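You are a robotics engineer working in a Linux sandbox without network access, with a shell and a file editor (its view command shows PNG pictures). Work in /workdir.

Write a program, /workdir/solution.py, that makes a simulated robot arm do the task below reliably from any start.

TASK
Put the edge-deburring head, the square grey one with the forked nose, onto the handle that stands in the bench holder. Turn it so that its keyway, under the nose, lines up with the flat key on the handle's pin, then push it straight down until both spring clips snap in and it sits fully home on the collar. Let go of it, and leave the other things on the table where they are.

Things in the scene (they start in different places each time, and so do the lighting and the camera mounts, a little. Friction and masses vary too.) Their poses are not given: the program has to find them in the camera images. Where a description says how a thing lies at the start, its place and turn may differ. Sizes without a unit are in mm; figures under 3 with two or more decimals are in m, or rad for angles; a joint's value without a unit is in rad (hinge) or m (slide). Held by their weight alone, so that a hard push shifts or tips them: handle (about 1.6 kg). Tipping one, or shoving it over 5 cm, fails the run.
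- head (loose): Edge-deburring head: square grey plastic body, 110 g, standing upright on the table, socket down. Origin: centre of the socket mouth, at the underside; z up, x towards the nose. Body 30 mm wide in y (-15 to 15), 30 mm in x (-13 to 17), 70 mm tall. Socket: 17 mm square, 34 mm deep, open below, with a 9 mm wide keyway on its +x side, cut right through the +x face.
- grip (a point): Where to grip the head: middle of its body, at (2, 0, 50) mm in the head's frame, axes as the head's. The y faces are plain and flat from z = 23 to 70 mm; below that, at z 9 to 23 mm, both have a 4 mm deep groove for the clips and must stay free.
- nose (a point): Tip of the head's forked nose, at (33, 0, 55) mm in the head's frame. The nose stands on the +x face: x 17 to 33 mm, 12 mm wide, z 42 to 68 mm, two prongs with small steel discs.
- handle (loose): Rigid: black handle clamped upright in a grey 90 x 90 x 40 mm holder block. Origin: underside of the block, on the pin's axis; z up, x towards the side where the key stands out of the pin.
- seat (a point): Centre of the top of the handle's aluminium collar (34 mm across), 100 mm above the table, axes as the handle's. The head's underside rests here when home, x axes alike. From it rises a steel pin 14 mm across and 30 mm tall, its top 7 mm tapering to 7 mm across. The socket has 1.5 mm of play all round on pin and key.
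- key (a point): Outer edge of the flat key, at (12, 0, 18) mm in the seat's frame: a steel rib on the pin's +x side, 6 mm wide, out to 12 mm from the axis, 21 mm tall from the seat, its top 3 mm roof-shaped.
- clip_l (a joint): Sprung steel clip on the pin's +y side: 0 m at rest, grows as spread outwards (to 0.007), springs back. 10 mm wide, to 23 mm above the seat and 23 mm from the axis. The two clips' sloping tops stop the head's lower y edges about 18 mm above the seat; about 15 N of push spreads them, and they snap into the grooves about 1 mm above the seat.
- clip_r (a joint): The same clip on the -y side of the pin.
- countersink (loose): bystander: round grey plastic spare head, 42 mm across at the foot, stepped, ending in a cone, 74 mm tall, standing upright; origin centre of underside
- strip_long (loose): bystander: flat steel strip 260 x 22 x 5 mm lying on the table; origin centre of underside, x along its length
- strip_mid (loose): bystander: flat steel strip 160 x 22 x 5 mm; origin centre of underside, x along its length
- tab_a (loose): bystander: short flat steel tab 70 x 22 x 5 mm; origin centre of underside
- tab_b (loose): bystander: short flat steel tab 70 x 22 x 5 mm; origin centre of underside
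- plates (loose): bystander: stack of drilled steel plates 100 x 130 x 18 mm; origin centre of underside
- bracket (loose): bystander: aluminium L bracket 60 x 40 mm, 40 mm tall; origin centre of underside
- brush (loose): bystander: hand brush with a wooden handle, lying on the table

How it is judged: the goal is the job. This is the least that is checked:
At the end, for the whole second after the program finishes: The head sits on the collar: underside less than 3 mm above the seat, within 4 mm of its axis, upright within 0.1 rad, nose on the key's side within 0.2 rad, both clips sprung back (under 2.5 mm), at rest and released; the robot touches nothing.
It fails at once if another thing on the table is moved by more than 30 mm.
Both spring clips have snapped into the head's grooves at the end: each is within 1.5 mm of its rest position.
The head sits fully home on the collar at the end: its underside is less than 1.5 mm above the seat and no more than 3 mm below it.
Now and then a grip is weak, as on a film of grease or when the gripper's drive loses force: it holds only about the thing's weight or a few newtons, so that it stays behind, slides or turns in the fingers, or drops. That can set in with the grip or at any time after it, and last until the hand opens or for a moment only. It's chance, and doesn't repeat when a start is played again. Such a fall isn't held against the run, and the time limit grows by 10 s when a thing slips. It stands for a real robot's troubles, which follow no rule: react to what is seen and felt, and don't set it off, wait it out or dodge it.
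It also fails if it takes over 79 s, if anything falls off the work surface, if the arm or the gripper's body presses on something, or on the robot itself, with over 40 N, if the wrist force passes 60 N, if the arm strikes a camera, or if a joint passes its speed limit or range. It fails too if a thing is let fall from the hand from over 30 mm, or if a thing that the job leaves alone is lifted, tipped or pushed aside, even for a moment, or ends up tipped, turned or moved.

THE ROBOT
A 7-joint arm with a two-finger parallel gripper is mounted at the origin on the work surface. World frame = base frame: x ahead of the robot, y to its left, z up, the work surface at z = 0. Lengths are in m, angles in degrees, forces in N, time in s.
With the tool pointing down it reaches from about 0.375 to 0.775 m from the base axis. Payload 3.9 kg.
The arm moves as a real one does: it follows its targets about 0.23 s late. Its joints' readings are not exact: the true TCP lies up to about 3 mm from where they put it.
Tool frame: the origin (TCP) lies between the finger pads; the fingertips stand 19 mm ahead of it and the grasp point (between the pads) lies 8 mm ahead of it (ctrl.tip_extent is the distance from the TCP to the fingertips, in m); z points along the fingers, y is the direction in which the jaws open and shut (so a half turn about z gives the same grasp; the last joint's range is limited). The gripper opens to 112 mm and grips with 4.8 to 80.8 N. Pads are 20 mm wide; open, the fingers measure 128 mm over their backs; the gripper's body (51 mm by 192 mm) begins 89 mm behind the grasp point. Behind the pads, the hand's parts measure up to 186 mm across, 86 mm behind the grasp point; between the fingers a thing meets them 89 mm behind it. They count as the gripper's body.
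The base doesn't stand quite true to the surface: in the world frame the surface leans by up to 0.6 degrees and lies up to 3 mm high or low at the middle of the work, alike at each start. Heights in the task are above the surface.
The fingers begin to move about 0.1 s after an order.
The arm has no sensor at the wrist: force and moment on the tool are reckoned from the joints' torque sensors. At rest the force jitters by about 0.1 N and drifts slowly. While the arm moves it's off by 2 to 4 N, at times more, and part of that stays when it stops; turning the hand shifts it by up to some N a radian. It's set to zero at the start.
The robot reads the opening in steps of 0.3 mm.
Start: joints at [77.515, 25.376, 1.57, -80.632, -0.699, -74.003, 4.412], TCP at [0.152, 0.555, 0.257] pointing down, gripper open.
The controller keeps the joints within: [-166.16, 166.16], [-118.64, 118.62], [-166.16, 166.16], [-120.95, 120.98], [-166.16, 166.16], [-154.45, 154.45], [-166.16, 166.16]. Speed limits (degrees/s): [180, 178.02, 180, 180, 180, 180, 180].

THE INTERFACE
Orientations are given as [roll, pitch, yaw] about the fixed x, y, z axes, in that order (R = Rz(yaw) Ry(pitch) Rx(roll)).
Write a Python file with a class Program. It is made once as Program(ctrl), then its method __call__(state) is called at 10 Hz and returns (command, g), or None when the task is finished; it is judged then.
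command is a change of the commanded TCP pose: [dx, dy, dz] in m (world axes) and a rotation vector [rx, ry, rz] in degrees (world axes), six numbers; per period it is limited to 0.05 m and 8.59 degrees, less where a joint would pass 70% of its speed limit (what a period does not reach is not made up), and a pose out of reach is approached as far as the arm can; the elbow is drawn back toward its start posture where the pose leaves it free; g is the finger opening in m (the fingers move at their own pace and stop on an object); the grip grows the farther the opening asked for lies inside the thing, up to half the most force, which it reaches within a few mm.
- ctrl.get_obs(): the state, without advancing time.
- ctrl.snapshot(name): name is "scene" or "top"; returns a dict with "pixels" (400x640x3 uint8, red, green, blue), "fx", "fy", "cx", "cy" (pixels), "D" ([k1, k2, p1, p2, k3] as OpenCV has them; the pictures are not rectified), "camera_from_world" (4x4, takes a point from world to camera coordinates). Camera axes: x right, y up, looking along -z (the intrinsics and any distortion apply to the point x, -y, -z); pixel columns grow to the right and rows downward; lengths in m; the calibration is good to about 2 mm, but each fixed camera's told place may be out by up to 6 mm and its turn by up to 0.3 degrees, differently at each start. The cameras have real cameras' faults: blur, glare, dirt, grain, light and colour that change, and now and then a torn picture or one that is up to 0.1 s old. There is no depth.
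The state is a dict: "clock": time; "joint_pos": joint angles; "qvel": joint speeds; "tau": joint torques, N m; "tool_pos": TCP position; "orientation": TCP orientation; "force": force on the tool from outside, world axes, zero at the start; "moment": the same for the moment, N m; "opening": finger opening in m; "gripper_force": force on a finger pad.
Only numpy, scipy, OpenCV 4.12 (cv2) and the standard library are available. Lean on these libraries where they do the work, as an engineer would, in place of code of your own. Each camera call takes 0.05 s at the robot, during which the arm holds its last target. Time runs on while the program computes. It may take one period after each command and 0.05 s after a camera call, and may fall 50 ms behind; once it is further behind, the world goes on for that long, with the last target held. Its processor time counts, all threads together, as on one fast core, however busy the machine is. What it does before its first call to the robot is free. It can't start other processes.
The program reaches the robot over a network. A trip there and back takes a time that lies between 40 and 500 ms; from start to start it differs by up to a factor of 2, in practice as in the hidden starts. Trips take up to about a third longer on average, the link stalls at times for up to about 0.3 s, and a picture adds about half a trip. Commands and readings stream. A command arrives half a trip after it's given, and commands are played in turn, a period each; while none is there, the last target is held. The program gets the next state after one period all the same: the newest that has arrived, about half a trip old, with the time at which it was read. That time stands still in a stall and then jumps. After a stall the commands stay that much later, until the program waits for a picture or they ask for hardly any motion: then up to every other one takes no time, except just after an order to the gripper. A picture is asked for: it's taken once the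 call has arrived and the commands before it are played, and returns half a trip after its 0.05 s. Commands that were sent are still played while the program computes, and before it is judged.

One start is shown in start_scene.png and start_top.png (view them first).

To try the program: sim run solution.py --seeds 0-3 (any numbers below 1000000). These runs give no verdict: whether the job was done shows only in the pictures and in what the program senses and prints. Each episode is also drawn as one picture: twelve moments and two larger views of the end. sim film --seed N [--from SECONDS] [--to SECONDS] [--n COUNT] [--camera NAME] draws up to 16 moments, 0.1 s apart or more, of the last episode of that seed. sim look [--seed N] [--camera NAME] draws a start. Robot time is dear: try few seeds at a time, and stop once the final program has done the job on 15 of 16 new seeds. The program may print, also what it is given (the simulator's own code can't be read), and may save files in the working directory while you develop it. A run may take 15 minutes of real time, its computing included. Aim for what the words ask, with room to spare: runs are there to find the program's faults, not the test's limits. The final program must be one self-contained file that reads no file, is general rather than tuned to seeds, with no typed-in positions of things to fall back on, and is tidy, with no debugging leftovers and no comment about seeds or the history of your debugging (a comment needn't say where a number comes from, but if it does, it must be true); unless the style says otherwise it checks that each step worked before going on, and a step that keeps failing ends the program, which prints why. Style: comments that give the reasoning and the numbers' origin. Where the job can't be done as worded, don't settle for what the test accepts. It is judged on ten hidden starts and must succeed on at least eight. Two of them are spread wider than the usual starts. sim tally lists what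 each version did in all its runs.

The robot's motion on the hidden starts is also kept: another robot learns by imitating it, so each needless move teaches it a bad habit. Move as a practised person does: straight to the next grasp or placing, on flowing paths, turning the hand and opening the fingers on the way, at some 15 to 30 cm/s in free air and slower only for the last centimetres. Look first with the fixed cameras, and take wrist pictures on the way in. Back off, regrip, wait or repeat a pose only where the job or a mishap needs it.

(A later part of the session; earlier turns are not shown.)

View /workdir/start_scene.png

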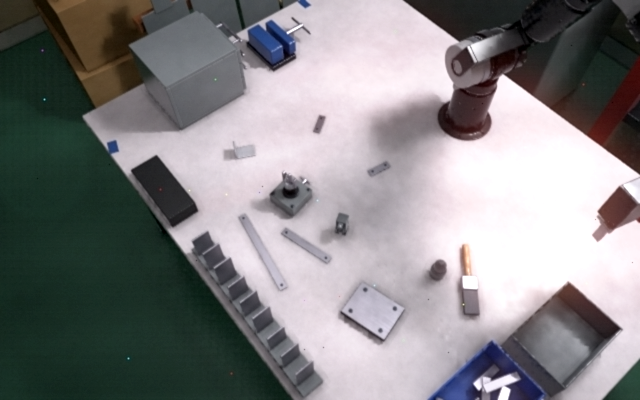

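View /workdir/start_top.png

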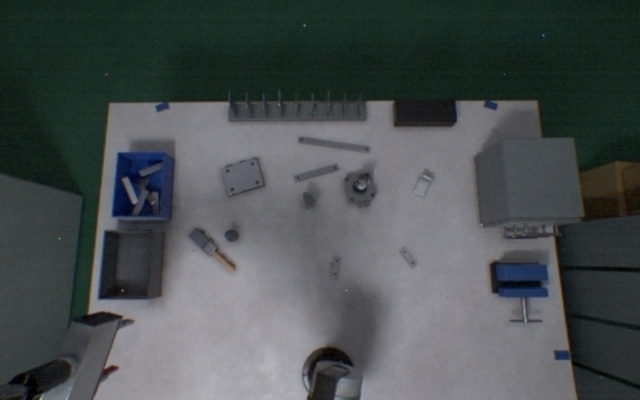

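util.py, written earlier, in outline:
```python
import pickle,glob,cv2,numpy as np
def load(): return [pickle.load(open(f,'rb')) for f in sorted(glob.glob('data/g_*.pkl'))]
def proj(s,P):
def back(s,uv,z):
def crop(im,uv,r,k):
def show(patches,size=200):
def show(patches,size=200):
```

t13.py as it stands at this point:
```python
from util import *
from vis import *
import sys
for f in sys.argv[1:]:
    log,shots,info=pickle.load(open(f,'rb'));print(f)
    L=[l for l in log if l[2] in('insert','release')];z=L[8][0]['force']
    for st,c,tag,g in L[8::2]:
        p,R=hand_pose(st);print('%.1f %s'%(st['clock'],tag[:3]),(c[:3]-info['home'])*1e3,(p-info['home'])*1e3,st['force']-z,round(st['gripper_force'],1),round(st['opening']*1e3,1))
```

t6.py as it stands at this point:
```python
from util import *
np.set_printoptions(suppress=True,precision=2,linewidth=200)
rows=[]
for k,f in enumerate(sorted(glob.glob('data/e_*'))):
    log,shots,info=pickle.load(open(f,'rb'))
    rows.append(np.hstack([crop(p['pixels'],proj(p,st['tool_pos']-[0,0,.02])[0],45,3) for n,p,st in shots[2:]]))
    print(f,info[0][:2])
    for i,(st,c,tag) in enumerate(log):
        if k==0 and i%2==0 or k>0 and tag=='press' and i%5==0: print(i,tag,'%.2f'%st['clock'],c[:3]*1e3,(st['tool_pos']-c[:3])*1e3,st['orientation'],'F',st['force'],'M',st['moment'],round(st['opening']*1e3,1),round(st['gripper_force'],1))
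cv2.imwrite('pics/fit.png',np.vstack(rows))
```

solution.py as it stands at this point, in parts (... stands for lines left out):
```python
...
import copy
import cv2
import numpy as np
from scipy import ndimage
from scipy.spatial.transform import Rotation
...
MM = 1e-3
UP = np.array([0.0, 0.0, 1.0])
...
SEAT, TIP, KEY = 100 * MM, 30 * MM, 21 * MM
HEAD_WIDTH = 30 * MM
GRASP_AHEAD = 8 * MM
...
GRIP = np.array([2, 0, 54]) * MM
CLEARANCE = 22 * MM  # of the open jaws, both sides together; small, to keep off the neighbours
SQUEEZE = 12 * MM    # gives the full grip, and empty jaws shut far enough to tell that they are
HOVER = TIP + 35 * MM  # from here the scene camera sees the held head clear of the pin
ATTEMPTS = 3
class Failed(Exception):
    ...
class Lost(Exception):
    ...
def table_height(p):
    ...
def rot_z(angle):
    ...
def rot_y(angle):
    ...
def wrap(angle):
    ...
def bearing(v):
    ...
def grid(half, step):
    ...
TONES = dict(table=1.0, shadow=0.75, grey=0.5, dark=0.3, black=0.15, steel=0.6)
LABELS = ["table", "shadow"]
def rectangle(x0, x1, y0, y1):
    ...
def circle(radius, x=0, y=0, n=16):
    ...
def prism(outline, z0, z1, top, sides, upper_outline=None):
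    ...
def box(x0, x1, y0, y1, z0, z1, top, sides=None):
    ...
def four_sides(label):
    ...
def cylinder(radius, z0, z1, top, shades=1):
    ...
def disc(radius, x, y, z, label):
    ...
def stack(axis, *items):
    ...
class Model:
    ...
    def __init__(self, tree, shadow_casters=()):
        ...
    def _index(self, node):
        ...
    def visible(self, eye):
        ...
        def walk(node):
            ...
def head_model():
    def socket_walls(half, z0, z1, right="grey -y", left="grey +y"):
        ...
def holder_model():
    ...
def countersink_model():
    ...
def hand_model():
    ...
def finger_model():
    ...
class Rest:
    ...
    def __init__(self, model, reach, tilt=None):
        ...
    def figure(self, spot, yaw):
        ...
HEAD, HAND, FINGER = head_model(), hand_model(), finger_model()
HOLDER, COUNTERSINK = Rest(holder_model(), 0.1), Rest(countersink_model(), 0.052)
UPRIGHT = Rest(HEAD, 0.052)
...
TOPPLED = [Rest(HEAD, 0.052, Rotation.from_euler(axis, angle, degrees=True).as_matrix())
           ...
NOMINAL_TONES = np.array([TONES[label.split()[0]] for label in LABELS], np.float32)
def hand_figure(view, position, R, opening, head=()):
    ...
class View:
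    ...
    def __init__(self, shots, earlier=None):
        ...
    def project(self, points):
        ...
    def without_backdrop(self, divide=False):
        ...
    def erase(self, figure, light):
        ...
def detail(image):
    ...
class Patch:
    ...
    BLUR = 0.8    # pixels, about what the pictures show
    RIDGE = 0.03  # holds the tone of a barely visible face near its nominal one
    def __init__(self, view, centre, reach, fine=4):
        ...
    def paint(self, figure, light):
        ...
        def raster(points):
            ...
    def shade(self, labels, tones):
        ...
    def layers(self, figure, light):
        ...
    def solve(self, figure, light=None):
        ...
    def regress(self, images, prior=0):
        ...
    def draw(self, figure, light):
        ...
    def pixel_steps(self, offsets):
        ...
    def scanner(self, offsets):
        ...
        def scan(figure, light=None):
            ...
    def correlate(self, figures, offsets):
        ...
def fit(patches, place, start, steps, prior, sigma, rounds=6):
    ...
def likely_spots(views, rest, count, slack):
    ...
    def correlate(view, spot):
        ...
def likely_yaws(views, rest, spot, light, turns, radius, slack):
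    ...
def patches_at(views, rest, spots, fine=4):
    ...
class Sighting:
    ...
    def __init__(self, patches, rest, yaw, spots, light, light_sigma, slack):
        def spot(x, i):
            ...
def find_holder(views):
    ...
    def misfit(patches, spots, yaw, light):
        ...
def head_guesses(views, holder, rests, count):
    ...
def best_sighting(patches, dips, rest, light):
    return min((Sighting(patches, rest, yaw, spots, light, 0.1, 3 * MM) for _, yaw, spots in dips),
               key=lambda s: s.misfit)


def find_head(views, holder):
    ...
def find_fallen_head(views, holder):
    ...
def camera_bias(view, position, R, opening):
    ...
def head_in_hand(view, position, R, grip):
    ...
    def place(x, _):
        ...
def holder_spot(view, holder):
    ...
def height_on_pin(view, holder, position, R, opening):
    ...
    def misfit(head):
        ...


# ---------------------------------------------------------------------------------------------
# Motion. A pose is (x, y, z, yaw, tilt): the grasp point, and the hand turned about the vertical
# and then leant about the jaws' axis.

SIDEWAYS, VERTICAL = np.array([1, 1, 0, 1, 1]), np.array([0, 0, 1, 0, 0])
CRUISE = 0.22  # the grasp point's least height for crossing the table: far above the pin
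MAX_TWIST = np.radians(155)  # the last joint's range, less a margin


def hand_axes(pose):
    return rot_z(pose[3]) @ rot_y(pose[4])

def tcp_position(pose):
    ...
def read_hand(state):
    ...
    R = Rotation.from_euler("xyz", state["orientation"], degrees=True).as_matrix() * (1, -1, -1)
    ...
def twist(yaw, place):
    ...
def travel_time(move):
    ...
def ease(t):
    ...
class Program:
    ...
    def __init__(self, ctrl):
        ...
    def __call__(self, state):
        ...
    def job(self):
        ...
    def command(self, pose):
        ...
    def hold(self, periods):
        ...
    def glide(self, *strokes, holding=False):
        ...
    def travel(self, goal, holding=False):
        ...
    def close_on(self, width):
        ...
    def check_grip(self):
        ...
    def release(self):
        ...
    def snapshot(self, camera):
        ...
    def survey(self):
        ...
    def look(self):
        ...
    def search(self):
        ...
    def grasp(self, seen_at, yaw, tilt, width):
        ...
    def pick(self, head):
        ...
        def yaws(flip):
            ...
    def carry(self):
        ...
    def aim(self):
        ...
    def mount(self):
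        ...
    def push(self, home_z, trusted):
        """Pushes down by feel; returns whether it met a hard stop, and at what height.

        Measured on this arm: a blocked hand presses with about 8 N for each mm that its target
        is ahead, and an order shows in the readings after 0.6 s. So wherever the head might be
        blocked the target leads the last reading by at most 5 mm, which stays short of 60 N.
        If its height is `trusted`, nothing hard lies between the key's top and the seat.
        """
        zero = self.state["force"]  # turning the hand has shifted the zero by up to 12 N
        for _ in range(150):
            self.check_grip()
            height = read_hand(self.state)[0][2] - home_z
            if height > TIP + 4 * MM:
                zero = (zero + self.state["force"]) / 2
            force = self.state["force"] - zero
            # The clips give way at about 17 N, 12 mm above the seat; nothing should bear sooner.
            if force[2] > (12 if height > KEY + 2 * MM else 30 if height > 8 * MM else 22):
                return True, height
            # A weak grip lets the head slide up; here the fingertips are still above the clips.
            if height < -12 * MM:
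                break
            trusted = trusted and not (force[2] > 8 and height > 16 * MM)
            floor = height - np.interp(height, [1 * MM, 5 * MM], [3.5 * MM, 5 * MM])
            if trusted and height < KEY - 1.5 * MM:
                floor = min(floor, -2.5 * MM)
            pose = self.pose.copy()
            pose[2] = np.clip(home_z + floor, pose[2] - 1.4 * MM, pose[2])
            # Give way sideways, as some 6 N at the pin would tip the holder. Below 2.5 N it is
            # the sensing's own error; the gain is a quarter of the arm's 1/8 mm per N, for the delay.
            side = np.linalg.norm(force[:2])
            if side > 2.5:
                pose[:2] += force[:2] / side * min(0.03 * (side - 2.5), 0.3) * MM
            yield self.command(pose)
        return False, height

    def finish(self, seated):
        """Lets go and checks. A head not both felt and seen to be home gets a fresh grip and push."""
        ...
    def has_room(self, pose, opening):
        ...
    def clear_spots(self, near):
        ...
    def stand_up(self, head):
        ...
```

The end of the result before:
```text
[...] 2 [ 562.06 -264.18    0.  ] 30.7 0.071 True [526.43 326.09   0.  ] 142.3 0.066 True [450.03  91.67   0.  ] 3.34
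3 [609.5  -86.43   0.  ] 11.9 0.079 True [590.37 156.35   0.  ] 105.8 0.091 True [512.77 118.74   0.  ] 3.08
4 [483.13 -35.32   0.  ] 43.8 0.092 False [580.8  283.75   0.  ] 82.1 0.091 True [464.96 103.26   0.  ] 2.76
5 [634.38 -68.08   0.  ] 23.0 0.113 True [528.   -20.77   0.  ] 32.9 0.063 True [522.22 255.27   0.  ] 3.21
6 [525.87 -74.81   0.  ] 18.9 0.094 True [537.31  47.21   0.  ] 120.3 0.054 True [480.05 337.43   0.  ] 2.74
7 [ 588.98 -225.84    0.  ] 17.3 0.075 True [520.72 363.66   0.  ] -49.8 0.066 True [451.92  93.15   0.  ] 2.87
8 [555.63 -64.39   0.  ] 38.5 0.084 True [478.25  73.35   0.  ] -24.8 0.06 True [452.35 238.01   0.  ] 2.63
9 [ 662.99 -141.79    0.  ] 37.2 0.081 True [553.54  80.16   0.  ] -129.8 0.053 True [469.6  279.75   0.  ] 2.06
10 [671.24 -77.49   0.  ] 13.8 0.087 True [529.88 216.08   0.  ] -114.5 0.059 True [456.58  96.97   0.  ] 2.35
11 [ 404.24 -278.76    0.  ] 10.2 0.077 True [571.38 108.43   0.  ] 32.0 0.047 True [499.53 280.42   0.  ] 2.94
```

```bash
cd /workdir; sed -i 's/^CRUISE = 0.22 /CRUISE = 0.21 /' solution.py; cat solution.py dev_tail.py > exp.py; sim run exp.py --seeds 4-11 | grep -v -e printed: -e drawn
```

```text
seed 4: ran (34.81 s, 4.89 s of it while the program computed)
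  peaks (forces smoothed over 0.04 s; joint_speed as a share of its limit): {'wrist_N': 43.52, 'joint_speed': 0.29}
    0.9 find_holder <[609.46 -86.44] yaw 11.9 d [2.52 1.56] m 0.079 rest 1> True
    0.9 find_head <[590.4  156.33] yaw 105.8 d [-3.57  0.06] m 0.091 rest 0> <[512.66 118.65] yaw 2.3 d [-2.36 -0.93] m 0.065 rest 2> True
    8.2 camera_bias [-6.92 -3.2   0.  ] 0.087
    10.8 Mishap: the jaws are empty
    15.6 find_fallen_head <[586.4  155.03] yaw 103.6 d [-4.52 -0.13] m 0.070 rest 0>
    21.0 camera_bias [-6.84 -3.23  0.  ] 0.083
    25.9 camera_bias [-7.04 -4.68  0.  ] 0.080
    25.9 head_in_hand [-1.34 -0.05  0.01] 0.000
    31.2 push True [ 0.41 -0.08 -0.  ] [-5.95  3.21 23.94] took 4.2
    33.3 camera_bias [-5.54 -3.79  0.  ] 0.071
    33.3 height_on_pin -0.002
    33.3 The head is home.
    33.3 data/s_1799223849547811.pkl weak [10.1] [10.6] 6
seed 5: ran (21.25 s, 2.27 s of it while the program computed)
  peaks (forces smoothed over 0.04 s; joint_speed as a share of its limit): {'wrist_N': 39.92, 'joint_speed': 0.35}
    0.9 find_holder <[525.89 -74.82] yaw 19.0 d [ 2.21 -4.61] m 0.094 rest 1> True
    0.9 find_head <[537.2   47.21] yaw 120.2 d [-0.55 -0.2 ] m 0.053 rest 0> <[480.1  337.47] yaw 6.1 d [-4.15  0.23] m 0.082 rest 2> True
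    7.3 camera_bias [-2.08 -4.32  0.  ] 0.104
    12.4 camera_bias [-1.21 -3.23  0.  ] 0.085
    12.4 head_in_hand [-1.26  1.56 -0.02] 0.001
    17.5 push True [0.48 0.02 0.01] [-4.98  3.74 22.98] took 4.1
    19.7 camera_bias [-2.06 -4.24  0.  ] 0.071
    19.7 height_on_pin -0.002
    19.7 The head is home.
    19.7 data/s_1799223849693813.pkl weak [] [] 0
seed 6: ran (19.36 s, 1.72 s of it while the program computed)
  peaks (forces smoothed over 0.04 s; joint_speed as a share of its limit): {'wrist_N': 38.37, 'joint_speed': 0.2}
    0.8 find_holder <[634.47 -68.09] yaw 23.0 d [9.2  3.44] m 0.112 rest 1> True
    0.8 find_head <[528.17 -20.91] yaw 33.0 d [-0.63 -0.56] m 0.063 rest 0> <[522.25 255.11] yaw 0.1 d [-1.08 -0.75] m 0.102 rest 2> True
    6.6 camera_bias [-1.91 -4.44  0.  ] 0.082
    10.8 camera_bias [-0.48 -3.81  0.  ] 0.091
    10.8 head_in_hand [-0.75  2.24 -0.04] 0.000
    15.8 push True [0.43 0.51 2.7 ] [-3.21  3.03 24.95] took 3.9
    17.8 camera_bias [ 0.07 -3.81  0.  ] 0.081
    17.8 height_on_pin -0.002
    17.8 The head is home.
    17.8 data/s_1799223849546568.pkl weak [] [] 0
seed 7: ran (22.57 s, 2.92 s of it while the program computed)
  peaks (forces smoothed over 0.04 s; joint_speed as a share of its limit): {'wrist_N': 21.08, 'joint_speed': 0.36}
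    0.8 find_holder <[ 588.97 -225.84] yaw 17.3 d [-4.67  4.88] m 0.075 rest 1> True
    0.8 find_head <[520.73 363.68] yaw -49.8 d [2.5  1.66] m 0.067 rest 0> <[451.96  93.11] yaw 1.6 d [-0.16 -0.48] m 0.071 rest 2> True
    6.9 camera_bias [-3.76 -0.8   0.  ] 0.152
    13.1 camera_bias [-7.38 -2.03  0.  ] 0.117
    13.1 head_in_hand [-0.45  0.18  0.  ] 0.001
    18.9 push True [0.21 0.46 0.08] [-3.78  1.85 22.55] took 4.8
    21.0 camera_bias [-6.1  -0.84  0.  ] 0.092
    21.0 height_on_pin -0.002
    21.0 The head is home.
    21.0 data/s_1799223849696955.pkl weak [] [] 0
seed 8: ran (22.93 s, 2.13 s of it while the program computed)
  peaks (forces smoothed over 0.04 s; joint_speed as a share of its limit): {'wrist_N': 41.53, 'joint_speed': 0.5}
    1.3 find_holder <[555.68 -64.41] yaw 38.4 d [5.61 0.86] m 0.085 rest 1> True
    1.3 find_head <[478.32  73.3 ] yaw -24.5 d [-1.2 -1.5] m 0.059 rest 0> <[451.95 237.69] yaw 0.8 d [ 0.73 -0.69] m 0.061 rest 2> True
    7.4 camera_bias [-0.34 -5.57  0.  ] 0.086
    12.1 camera_bias [-0.64 -4.75  0.  ] 0.080
    12.1 head_in_hand [-0.82  0.78 -0.02] 0.001
    18.9 push True [0.26 0.09 0.  ] [-6.43  1.49 24.01] took 5.7
    21.3 camera_bias [ 0.09 -4.22  0.  ] 0.077
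    21.3 height_on_pin 0.000
    21.3 The head is home.
    21.3 data/s_1799223875380681.pkl weak [] [] 0
seed 9: ran (23.58 s, 2.19 s of it while the program computed)
  peaks (forces smoothed over 0.04 s; joint_speed as a share of its limit): {'wrist_N': 45.71, 'joint_speed': 0.38}
    1.0 find_holder <[ 662.97 -141.87] yaw 37.3 d [-6.33  6.09] m 0.081 rest 1> True
    1.0 find_head <[553.33  80.06] yaw -130.0 d [-0.72 -1.5 ] m 0.052 rest 0> <[469.56 279.81] yaw 3.3 d [-3.6  -1.83] m 0.060 rest 2> True
    7.1 camera_bias [-1.34  0.3   0.  ] 0.106
    14.0 camera_bias [1.3  3.01 0.  ] 0.089
    14.0 head_in_hand [ 2.68  1.59 -0.11] 0.001
    19.8 push True [ 0.83 -0.18 -0.05] [-3.73  1.9  23.73] took 4.7
    22.0 camera_bias [-0.1   1.91  0.  ] 0.073
    22.0 height_on_pin 0.000
    22.0 The head is home.
    22.0 data/s_1799223876831105.pkl weak [] [] 0
seed 10: ran (41.16 s, 2.48 s of it while the program computed)
  peaks (forces smoothed over 0.04 s; joint_speed as a share of its limit): {'wrist_N': 29.69, 'joint_speed': 0.51}
    1.1 find_holder <[671.29 -77.5 ] yaw 13.8 d [4.74 7.86] m 0.088 rest 1> True
    1.1 find_head <[529.94 216.17] yaw -114.6 d [-0.24 -0.32] m 0.060 rest 0> <[456.58  96.93] yaw 0.8 d [-1.56 -3.36] m 0.086 rest 2> True
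    8.1 camera_bias [-0.33  0.63  0.  ] 0.113
    13.9 camera_bias [-1.55 -2.99  0.  ] 0.091
    13.9 head_in_hand [-1.09 -0.85  0.01] 0.001
    29.9 push False [-0.03  0.    0.07] [-1.22 -0.13 13.43] took 15.0
    32.2 camera_bias [-0.88  0.04  0.  ] 0.079
    32.2 height_on_pin -0.002
    32.2 Mishap: the head is on the pin, but not known to be home
    37.2 push True [ 0.36  0.51 -1.09] [-3.72  1.72 22.39] took 3.0
    39.6 camera_bias [-0.88 -0.19  0.  ] 0.081
    39.6 height_on_pin -0.002
    39.6 The head is home.
    39.6 data/s_1799223879321447.pkl weak [] [] 0
seed 11: ran (23.44 s, 3.71 s of it while the program computed)
  peaks (forces smoothed over 0.04 s; joint_speed as a share of its limit): {'wrist_N': 38.56, 'joint_speed': 0.17}
    1.0 find_holder <[ 404.31 -278.74] yaw 10.1 d [ 3.44 -3.28] m 0.075 rest 1> True
    1.0 find_head <[571.3  108.15] yaw 32.2 d [ 0.16 -0.64] m 0.049 rest 0> <[499.67 280.42] yaw -2.5 d [-0.61 -0.7 ] m 0.056 rest 2> True
    8.6 camera_bias [-6.65 -4.77  0.  ] 0.089
    14.1 camera_bias [-6.69 -5.29  0.  ] 0.059
    14.1 head_in_hand [-1.97  1.31  0.01] 0.001
    19.7 push True [-0.08  0.26  0.31] [-1.65  4.19 23.98] took 4.5
    21.9 camera_bias [-5.48 -5.4   0.  ] 0.049
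    21.9 height_on_pin -0.002
    21.9 The head is home.
    21.9 data/s_1799223897871604.pkl weak [] [] 0
8 run
```

```bash
cd /workdir; cat > t13.py <<'E'
from util import *
from solution import *
import sys
for f in sys.argv[2:]:
    log,shots,info=pickle.load(open(f,'rb'));print(f)
    I=[i for i,l in enumerate(log) if l[2]=='push' and l[4]==1];z=log[I[0]][0]['force'];h=info['homes'][0]
    for st,c,tag,g,_ in (log[I[0]:I[-1]+9])[:70][-int(sys.argv[1]):]:
        p,R=read_hand(st);print('%.1f %s'%(st['clock'],tag[:3]),(c[:3]-h)*1e3,(p-h)*1e3,st['force']-z,round(st['gripper_force'],1),round(st['opening']*1e3,1))
E
python3 t13.py 36 data/s_1799223849546568.pkl data/s_1799223876831105.pkl data/s_1799223879321447.pkl
cat > ends.py <<'E'
from util import *
from solution import *
import sys
o=[]
for f in sorted(glob.glob('data/s_*'))[-int(sys.argv[1]):]:
    log,shots,info=pickle.load(open(f,'rb'))
    n,p,st=shots[-1];c=np.ascontiguousarray(crop(p['pixels'],proj(p,st['tool_pos']-[0,0,.095])[0],30,6))
    cv2.putText(c,f[-10:-4],(3,15),0,.5,(0,0,255));o.append(c)
cv2.imwrite('pics/fit.png',tile(o,4))
E
python3 ends.py 8
```

View /workdir/pics/fit.png

```text
data/s_1799223849546568.pkl
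12.9 pus [ 0.    0.   21.92] [ 0.13  0.32 26.92] [-0.21 -0.71 -0.24] 40.4 29.9
13.1 pus [ 0.    0.   21.14] [ 0.15  0.31 26.14] [ 0.02 -0.77 -0.57] 40.4 29.9
13.1 pus [ 0.    0.   20.63] [ 0.16  0.3  25.63] [-0.15 -0.71 -0.64] 40.4 29.9
13.2 pus [ 0.    0.   20.04] [ 0.19  0.3  25.04] [ 0.01 -0.96 -0.6 ] 40.4 29.9
13.3 pus [ 0.    0.   19.52] [ 0.21  0.29 24.52] [ 0.39 -1.08 -0.72] 40.4 29.9
13.4 pus [ 0.    0.   18.87] [ 0.23  0.29 23.87] [ 0.22 -1.   -0.83] 40.4 29.9
13.5 pus [ 0.    0.   18.33] [ 0.24  0.31 23.33] [ 0.07 -1.23 -0.66] 40.4 29.9
13.6 pus [ 0.    0.   17.25] [ 0.19  0.29 22.25] [ 0.3  -1.45 -0.57] 40.4 29.9
13.7 pus [ 0.    0.   16.27] [ 0.12  0.32 21.27] [ 0.39 -1.42 -0.73] 40.4 29.9
13.8 pus [ 0.   0.  15.6] [ 0.13  0.3  20.6 ] [ 0.08 -1.38 -0.51] 40.4 29.9
13.9 pus [ 0.    0.   15.12] [ 0.13  0.33 20.12] [-0.12 -1.41 -0.26] 40.4 29.9
14.1 pus [ 0.    0.   14.67] [ 0.18  0.33 19.67] [-0.21 -1.15  1.42] 40.4 29.9
14.2 pus [ 0.    0.   13.27] [ 0.32  0.29 19.2 ] [-0.21 -1.1   2.91] 40.4 29.9
14.2 pus [ 0.    0.   11.87] [ 0.39  0.18 18.39] [-0.22 -1.05  3.08] 40.4 29.9
14.3 pus [ 0.    0.   10.47] [ 0.34  0.22 17.54] [ 0.25 -0.41  3.63] 40.4 29.9
14.4 pus [0.   0.   9.07] [ 0.33  0.23 16.77] [-0.03 -0.3   3.84] 40.4 29.9
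14.5 pus [0.   0.   7.67] [ 0.3   0.25 16.12] [-0.11 -0.52  4.28] 40.4 29.9
14.7 pus [0.   0.   6.27] [ 0.41  0.13 15.54] [-0.73 -0.45  9.7 ] 40.4 29.9
14.7 pus [0.   0.   4.87] [ 0.59 -0.14 15.31] [-1.49 -0.43 14.59] 40.4 29.9
14.8 pus [0.   0.   3.47] [ 0.27  0.09 13.23] [-0.51 -0.17  1.46] 40.4 29.9
14.9 pus [0.   0.   2.07] [-0.09  0.42 10.82] [-0.01  0.13  1.57] 40.4 29.9
15.0 pus [0.   0.   0.67] [-0.06  0.44  9.34] [-0.06 -0.46  1.38] 40.4 29.9
15.1 pus [ 0.    0.   -0.73] [0.02 0.27 8.19] [ 0.33 -0.18  1.71] 40.4 29.9
15.2 pus [ 0.    0.   -2.13] [0.07 0.31 6.86] [ 0.34 -0.27  1.85] 40.4 29.9
15.3 pus [ 0.   0.  -2.5] [0.1  0.34 5.54] [ 0.37 -0.45  1.82] 40.4 29.9
15.4 pus [ 0.   0.  -2.5] [0.13 0.33 4.3 ] [0.71 0.24 1.47] 40.4 29.9
15.6 pus [ 0.   0.  -2.5] [0.15 0.41 2.88] [-0.48  0.9   9.53] 40.4 29.9
15.7 pus [ 0.   0.  -2.5] [0.28 0.46 2.79] [-1.9   1.85 16.55] 40.4 29.9
15.8  [0.43 0.51 2.7 ] [0.43 0.51 2.7 ] [-3.21  3.03 24.95] 40.4 29.9
15.8  [0.43 0.51 2.7 ] [0.54 0.56 2.63] [-3.59  3.75 28.83] 40.4 29.9
15.9  [0.43 0.51 2.7 ] [0.86 0.58 2.53] [-4.3   3.71 32.21] 40.4 29.9
16.1  [0.43 0.51 5.71] [0.95 0.62 2.51] [-4.36  3.89 33.84] 40.4 29.9
16.1  [ 0.43  0.51 13.64] [1.16 0.69 2.4 ] [-1.38  3.04 19.93] 11.9 29.9
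16.2  [ 0.43  0.51 24.85] [0.98 0.77 0.3 ] [ 0.4  -0.18  1.29] 0.0 39.5
16.3  [ 0.43  0.51 37.7 ] [1.01 0.68 0.31] [ 0.48 -0.54  1.72] 0.0 49.1
16.4  [ 0.43  0.51 50.55] [-0.42  0.76  0.27] [ 0.47 -0.64  1.64] 0.0 51.7
data/s_1799223876831105.pkl
17.0 pus [ 0.    0.   18.41] [ 0.16  0.28 23.41] [ 0.27 -1.5   0.35] 40.3 29.9
17.1 pus [ 0.    0.   17.35] [ 0.13  0.29 22.35] [-0.08 -1.65  0.37] 40.3 29.9
17.2 pus [ 0.   0.  16.7] [ 0.13  0.3  21.7 ] [ 0.15 -1.48  0.19] 40.3 29.9
17.3 pus [ 0.    0.   16.29] [ 0.15  0.3  21.29] [ 0.12 -1.57  0.08] 40.3 29.9
17.4 pus [ 0.    0.   15.99] [ 0.17  0.29 20.99] [ 0.04 -1.56  0.2 ] 40.3 29.9
17.5 pus [ 0.    0.   15.51] [ 0.18  0.27 20.51] [ 0.21 -1.37  0.82] 40.3 29.9
17.6 pus [ 0.    0.   14.78] [ 0.17  0.27 19.78] [ 0.07 -1.42  0.81] 40.3 29.9
17.7 pus [ 0.    0.   13.38] [ 0.16  0.29 18.87] [ 0.11 -1.34  1.15] 40.3 29.9
17.8 pus [ 0.    0.   11.98] [ 0.06  0.39 18.1 ] [-0.25 -0.88  2.16] 40.3 29.9
17.9 pus [ 0.    0.   10.58] [-0.01  0.55 17.49] [-0.8  -0.25  2.24] 40.3 29.9
18.0 pus [0.   0.   9.18] [-0.02  0.65 17.09] [-1.27  0.41  3.23] 40.3 29.9
18.1 pus [0.   0.   7.78] [ 0.06  0.62 16.78] [-1.47  0.41  4.03] 40.3 29.9
18.2 pus [0.   0.   6.38] [ 0.19  0.51 16.23] [-1.6   0.66  4.52] 40.3 29.9
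18.3 pus [0.   0.   4.98] [ 0.36  0.28 15.4 ] [-1.16  0.18  5.42] 40.3 29.9
18.4 pus [0.   0.   3.58] [ 0.53  0.04 14.46] [-0.69 -0.04  6.15] 40.3 29.9
18.5 pus [0.   0.   2.18] [ 0.52  0.02 13.39] [-0.9   0.24  6.11] 40.3 29.9
18.6 pus [0.   0.   0.78] [ 0.67 -0.14 12.69] [-1.02  0.43 13.82] 40.3 29.9
18.7 pus [ 0.    0.   -0.62] [ 0.81 -0.17 11.96] [0.88 0.26 3.26] 40.3 29.9
18.8 pus [ 0.    0.   -2.02] [0.37 0.36 9.94] [-0.24  0.51  2.55] 40.3 29.9
18.9 pus [ 0.   0.  -2.5] [0.37 0.25 8.89] [-0.48  0.35  2.83] 40.3 29.9
19.0 pus [ 0.   0.  -2.5] [0.43 0.18 7.87] [-0.81  0.33  2.82] 40.3 29.9
19.1 pus [ 0.   0.  -2.5] [0.53 0.2  6.92] [-0.69 -0.25  2.82] 40.3 29.9
19.2 pus [ 0.   0.  -2.5] [0.61 0.22 5.7 ] [-0.33 -0.14  3.31] 40.3 29.9
19.3 pus [ 0.   0.  -2.5] [0.52 0.26 3.28] [ 0.3  -0.03  2.31] 40.3 29.9
19.4 pus [ 0.    0.   -2.76] [0.4  0.15 0.74] [ 0.72 -0.84 -0.07] 40.3 29.9
19.5 pus [ 0.    0.   -3.51] [ 0.43 -0.   -0.01] [-1.24  0.58 12.86] 40.3 29.9
19.6 pus [-0.03  0.02 -3.51] [ 0.55 -0.05 -0.01] [-2.73  1.08 16.06] 40.3 29.9
19.7 pus [-0.1   0.06 -3.53] [ 0.68 -0.1  -0.03] [-4.4   1.85 20.01] 40.3 29.9
19.8  [ 0.83 -0.18 -0.05] [ 0.83 -0.18 -0.05] [-3.73  1.9  23.73] 40.3 29.9
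19.9  [ 0.83 -0.18 -0.05] [ 0.89 -0.18 -0.07] [-5.81  2.62 28.41] 40.3 29.9
20.0  [ 0.83 -0.18 -0.05] [ 0.98 -0.2  -0.1 ] [-7.24  3.11 31.29] 40.4 29.9
20.1  [ 0.83 -0.18  2.96] [ 1.01 -0.22 -0.13] [-8.32  3.95 38.92] 40.4 29.9
20.2  [ 0.83 -0.18 10.89] [ 1.05 -0.21 -0.15] [-9.44  4.73 43.53] 40.4 29.9
20.3  [ 0.83 -0.18 22.1 ] [ 1.28 -0.19 -1.43] [ 0.54 -1.   -2.91] 0.0 31.2
20.4  [ 0.83 -0.18 34.95] [ 0.9   0.12 -2.39] [ 0.28 -0.76  1.15] 0.0 41.3
20.5  [ 0.83 -0.18 47.8 ] [ 1.05 -0.07 -2.4 ] [ 0.07 -1.08  1.84] 0.0 50.4
data/s_1799223879321447.pkl
18.3 pus [-0.08 -0.57  4.77] [ 0.3  -0.11 15.26] [ 0.15 -3.09  2.87] 40.0 29.9
18.4 pus [-0.08 -0.57  3.37] [ 0.27  0.17 14.33] [-0.19 -2.21  4.47] 40.0 29.9
18.5 pus [-0.08 -0.57  1.97] [ 0.27  0.23 13.18] [-0.13 -2.73  4.63] 40.0 29.9
18.6 pus [-0.08 -0.57  0.57] [ 0.51 -0.05 12.68] [-1.59 -2.07 12.81] 40.0 29.9
18.7 pus [-0.1  -0.59 -0.83] [ 0.71 -0.29 12.38] [-2.24 -2.12 17.98] 40.0 29.9
18.8 pus [-0.1  -0.6  -2.23] [0.11 0.22 9.07] [-0.39 -3.08  1.16] 40.0 29.9
18.9 pus [-0.1 -0.6 -2.5] [-0.    0.13  6.56] [-0.75 -2.27  0.86] 40.0 29.9
19.0 pus [-0.1 -0.6 -2.5] [0.01 0.12 5.17] [-0.61 -2.21  1.2 ] 40.0 29.9
19.1 pus [-0.1 -0.6 -2.5] [0.04 0.06 3.93] [-0.37 -1.99  1.03] 40.0 29.9
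19.2 pus [-0.1 -0.6 -2.5] [ 0.07 -0.03  2.81] [-0.53 -1.74  1.58] 40.0 29.9
19.3 pus [-0.1 -0.6 -2.5] [ 0.08 -0.04  1.52] [-0.32 -1.31  1.52] 40.0 29.9
19.4 pus [-0.1  -0.6  -3.38] [-0.04  0.03  0.12] [-1.08 -0.23  8.3 ] 40.0 29.9
19.5 pus [-0.12 -0.6  -3.39] [0.04 0.04 0.11] [-2.66 -0.37  9.89] 40.0 29.9
19.6 pus [-0.14 -0.6  -3.39] [0.2  0.02 0.12] [-2.86 -0.39  9.04] 40.0 29.9
19.7 pus [-0.16 -0.6  -3.42] [0.18 0.03 0.08] [-2.87 -0.28 11.84] 40.0 29.9
19.8 pus [-0.18 -0.6  -3.42] [0.18 0.02 0.09] [-2.94 -0.38 11.35] 40.0 29.9
19.9 pus [-0.21 -0.6  -3.42] [0.17 0.03 0.1 ] [-2.86 -0.2  10.69] 40.0 29.9
20.1 pus [-0.25 -0.6  -3.42] [0.2  0.01 0.09] [-3.59 -0.42 11.62] 40.0 29.9
20.1 pus [-0.28 -0.6  -3.45] [0.18 0.02 0.05] [-3.2   0.37 16.07] 40.0 29.9
20.2 pus [-0.33 -0.59 -3.45] [0.2  0.01 0.06] [-3.7   0.06 16.14] 40.0 29.9
20.3 pus [-0.38 -0.59 -3.45] [0.21 0.03 0.06] [-3.69  0.18 15.74] 40.0 29.9
20.4 pus [-0.42 -0.58 -3.45] [0.2  0.02 0.07] [-3.75  0.2  15.13] 40.0 29.9
20.5 pus [-0.47 -0.58 -3.45] [0.2  0.03 0.08] [-3.57 -0.05 14.75] 40.0 29.9
20.6 pus [-0.51 -0.58 -3.45] [0.2  0.04 0.07] [-3.46  0.04 13.99] 40.0 29.9
20.7 pus [-0.55 -0.58 -3.45] [0.19 0.01 0.09] [-3.48 -0.1  13.77] 40.0 29.9
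20.8 pus [-0.59 -0.57 -3.45] [0.18 0.02 0.07] [-3.49 -0.15 13.08] 40.0 29.9
20.9 pus [-0.64 -0.57 -3.46] [0.18 0.02 0.04] [-3.83  0.27 18.52] 40.0 29.9
21.0 pus [-0.67 -0.57 -3.46] [0.15 0.01 0.05] [-3.26 -0.   17.64] 40.0 29.9
21.1 pus [-0.7  -0.56 -3.46] [0.11 0.01 0.05] [-2.95  0.1  16.92] 40.0 29.9
21.2 pus [-0.73 -0.56 -3.46] [0.14 0.02 0.04] [-3.29 -0.12 16.95] 40.0 29.9
21.3 pus [-0.76 -0.56 -3.46] [0.11 0.02 0.05] [-2.96 -0.16 16.28] 40.0 29.9
21.4 pus [-0.79 -0.56 -3.46] [0.13 0.03 0.06] [-3.33  0.03 15.84] 40.0 29.9
21.5 pus [-0.82 -0.56 -3.46] [0.11 0.03 0.06] [-2.86 -0.01 15.44] 40.0 29.9
21.6 pus [-0.85 -0.55 -3.46] [0.13 0.02 0.06] [-3.41 -0.12 15.49] 40.0 29.9
21.7 pus [-0.88 -0.55 -3.46] [0.11 0.01 0.06] [-2.98 -0.11 14.93] 40.0 29.9
21.8 pus [-0.9  -0.55 -3.46] [0.09 0.03 0.06] [-2.86 -0.33 14.39] 40.0 29.9
```

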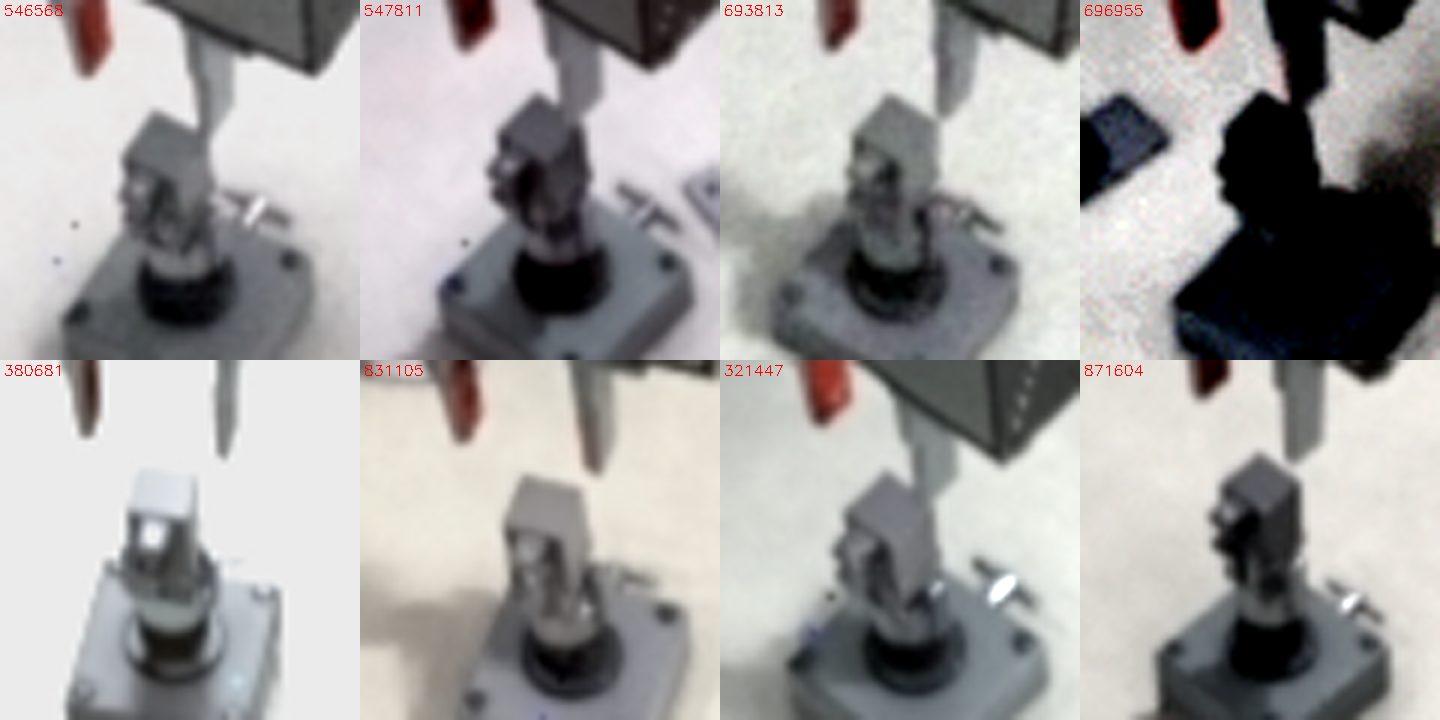

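```bash
cd /workdir; python3 - <<'E'
s=open('solution.py').read()
a=s.index('        zero = self.state["force"]  # turning');b=s.index("            pose = self.pose.copy()\n            pose[2]")
s=s[:a]+'''        zero = self.state["force"]  # turning the hand has shifted the zero by up to 12 N
        moved_at, moved_to = self.state["clock"], np.inf
        for _ in range(150):
            self.check_grip()
            height = read_hand(self.state)[0][2] - home_z
            if height > TIP + 4 * MM:
                zero = (zero + self.state["force"]) / 2
            force = self.state["force"] - zero
            if height < moved_to - 0.15 * MM:
                moved_at, moved_to = self.state["clock"], height
            stalled = self.state["clock"] - moved_at
            # The clips give way at up to 18 N, 12 mm above the seat. Nothing should bear sooner,
            # and after them the head slides with 3 N, so that a stall under 10 N is the seat.
            if height > 8 * MM:
                limit = 12 if height > KEY + 2 * MM else 30
            else:
                limit = 10 if stalled > 0.15 else 22
            if force[2] > limit:
                return True, height
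            # A weak grip lets the head slide up; here the fingertips are still above the clips.
            if height < -12 * MM:
                break
            trusted = trusted and not (force[2] > 8 and height > 16 * MM)
            # In some postures the joints' friction takes much of the push: a long stall adds lead.
            lead = np.interp(height, [1 * MM, 5 * MM], [3.2 * MM, 5 * MM]) + 1.5 * MM * max(stalled - 0.7, 0)
            floor = height - lead
            if trusted and height < KEY - 1.5 * MM:
                floor = min(floor, -2 * MM)
'''+s[b:]
s=s.replace('''    return min((Sighting(patches, rest, yaw, spots, light, 0.1, 3 * MM) for _, yaw, spots in dips),
               key=lambda s: s.misfit)''','''    """Fits the likely yaws, but for those far behind the best, and keeps the best fit."""
    return min((Sighting(patches, rest, yaw, spots, light, 0.1, 3 * MM)
                for cost, yaw, spots in dips if cost < dips[0][0] + 0.3), key=lambda s: s.misfit)''')
open('solution.py','w').write(s)
E
cat > inj_drop.py <<'E'

_Dev = Program
class Program(_Dev):
    _n = 0
    def carry(s):
        if s._n == 0:
            g = super().carry(); k = 0
            for r in g:
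                k += 1
                if 13 <= k < 16: r = (r[0], 0.04)
                s._n = 1
                yield r
        else:
            yield from super().carry()
E
cat solution.py dev_tail.py inj_drop.py > inj.py; sim run inj.py --seeds 12-14 | grep -v -e printed:
```

```text
seed 12: ran (18.41 s, 3.75 s of it while the program computed)
  peaks (forces smoothed over 0.04 s; joint_speed as a share of its limit): {'wrist_N': 3.4, 'joint_speed': 0.3}
    0.8 find_holder <[ 477.88 -178.83] yaw 15.0 d [ 5.21 -2.52] m 0.085 rest 1> True
    0.8 find_head <[552.05 300.54] yaw 113.7 d [-0.63  1.4 ] m 0.060 rest 0> <[492.85  87.36] yaw -3.9 d [-1.43 -0.7 ] m 0.068 rest 2> True
    7.0 camera_bias [ 0.96 -0.64  0.  ] 0.085
    10.8 Mishap: the jaws are empty
    15.8 find_fallen_head <[550.25 141.67] yaw 82.7 d [-0.53 -0.86] m 0.074 rest 3>
    15.8 Giving up: the head lies where the hand can't get at it
    15.8 data/s_1799223981289241.pkl weak [] [] 0
seed 13: ran (48.59 s, 4.49 s of it while the program computed)
  peaks (forces smoothed over 0.04 s; joint_speed as a share of its limit): {'wrist_N': 20.33, 'joint_speed': 0.54}
    0.9 find_holder <[665.31 -69.13] yaw 18.6 d [-5.87 -1.6 ] m 0.081 rest 1> True
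    0.9 find_head <[538.13 404.06] yaw -75.7 d [ 0.43 -2.28] m 0.059 rest 0> <[452.22 124.98] yaw 8.3 d [-1.01 -2.81] m 0.056 rest 2> True
    8.0 camera_bias [ 0.63 -0.67  0.  ] 0.100
    11.9 Mishap: the jaws are empty
    17.1 find_fallen_head <[510.72 172.61] yaw -15.5 d [ 1.46 -1.21] m 0.065 rest 3>
    21.9 camera_bias [-1.26 -0.94  0.  ] 0.094
    33.9 camera_bias [-1.74 -1.84  0.  ] 0.082
    39.3 camera_bias [-1.91 -1.15  0.  ] 0.097
    39.3 head_in_hand [-1.15 -0.76  0.02] 0.001
    44.9 push True [ 0.04  0.39 -0.04] [-2.98 -0.91 10.72] took 4.5
    47.0 camera_bias [-1.42 -0.92  0.  ] 0.085
    47.0 height_on_pin -0.002
    47.0 The head is home.
    47.0 data/s_1799223981371686.pkl weak [23.7] [23.7] 1
seed 14: ran (47.59 s, 4.5 s of it while the program computed)
  peaks (forces smoothed over 0.04 s; joint_speed as a share of its limit): {'wrist_N': 49.42, 'joint_speed': 0.46}
    0.8 find_holder <[ 483.06 -238.21] yaw 40.9 d [4.49 4.7 ] m 0.095 rest 1> True
    0.8 find_head <[623.68 191.64] yaw -31.6 d [ 0.39 -1.73] m 0.068 rest 0> <[521.71 266.89] yaw 5.1 d [-1.01 -3.13] m 0.076 rest 2> True
    7.5 camera_bias [-2.29  2.75  0.  ] 0.099
    11.2 Mishap: the jaws are empty
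    16.7 find_fallen_head <[591.52  23.92] yaw -11.2 d [ 0.22 -1.09] m 0.075 rest 5>
    22.7 camera_bias [-1.56  3.57  0.  ] 0.085
    34.7 camera_bias [-2.92  2.27  0.  ] 0.109
    38.9 camera_bias [-1.98  3.38  0.  ] 0.095
    38.9 head_in_hand [ 2.46  2.6  -0.08] 0.000
    44.0 push True [-0.21 -0.02  0.13] [-1.58  1.68 14.81] took 4.1
    46.1 camera_bias [-1.62  3.57  0.  ] 0.114
    46.1 height_on_pin -0.002
    46.1 The head is home.
    46.1 data/s_1799223981470102.pkl weak [10.7] [11.1] 2
seed 12 drawn, picture: /workdir/pics/film_33_12.png
seed 13 drawn, picture: /workdir/pics/film_33_13.png
seed 14 drawn, picture: /workdir/pics/film_33_14.png
3 run
```

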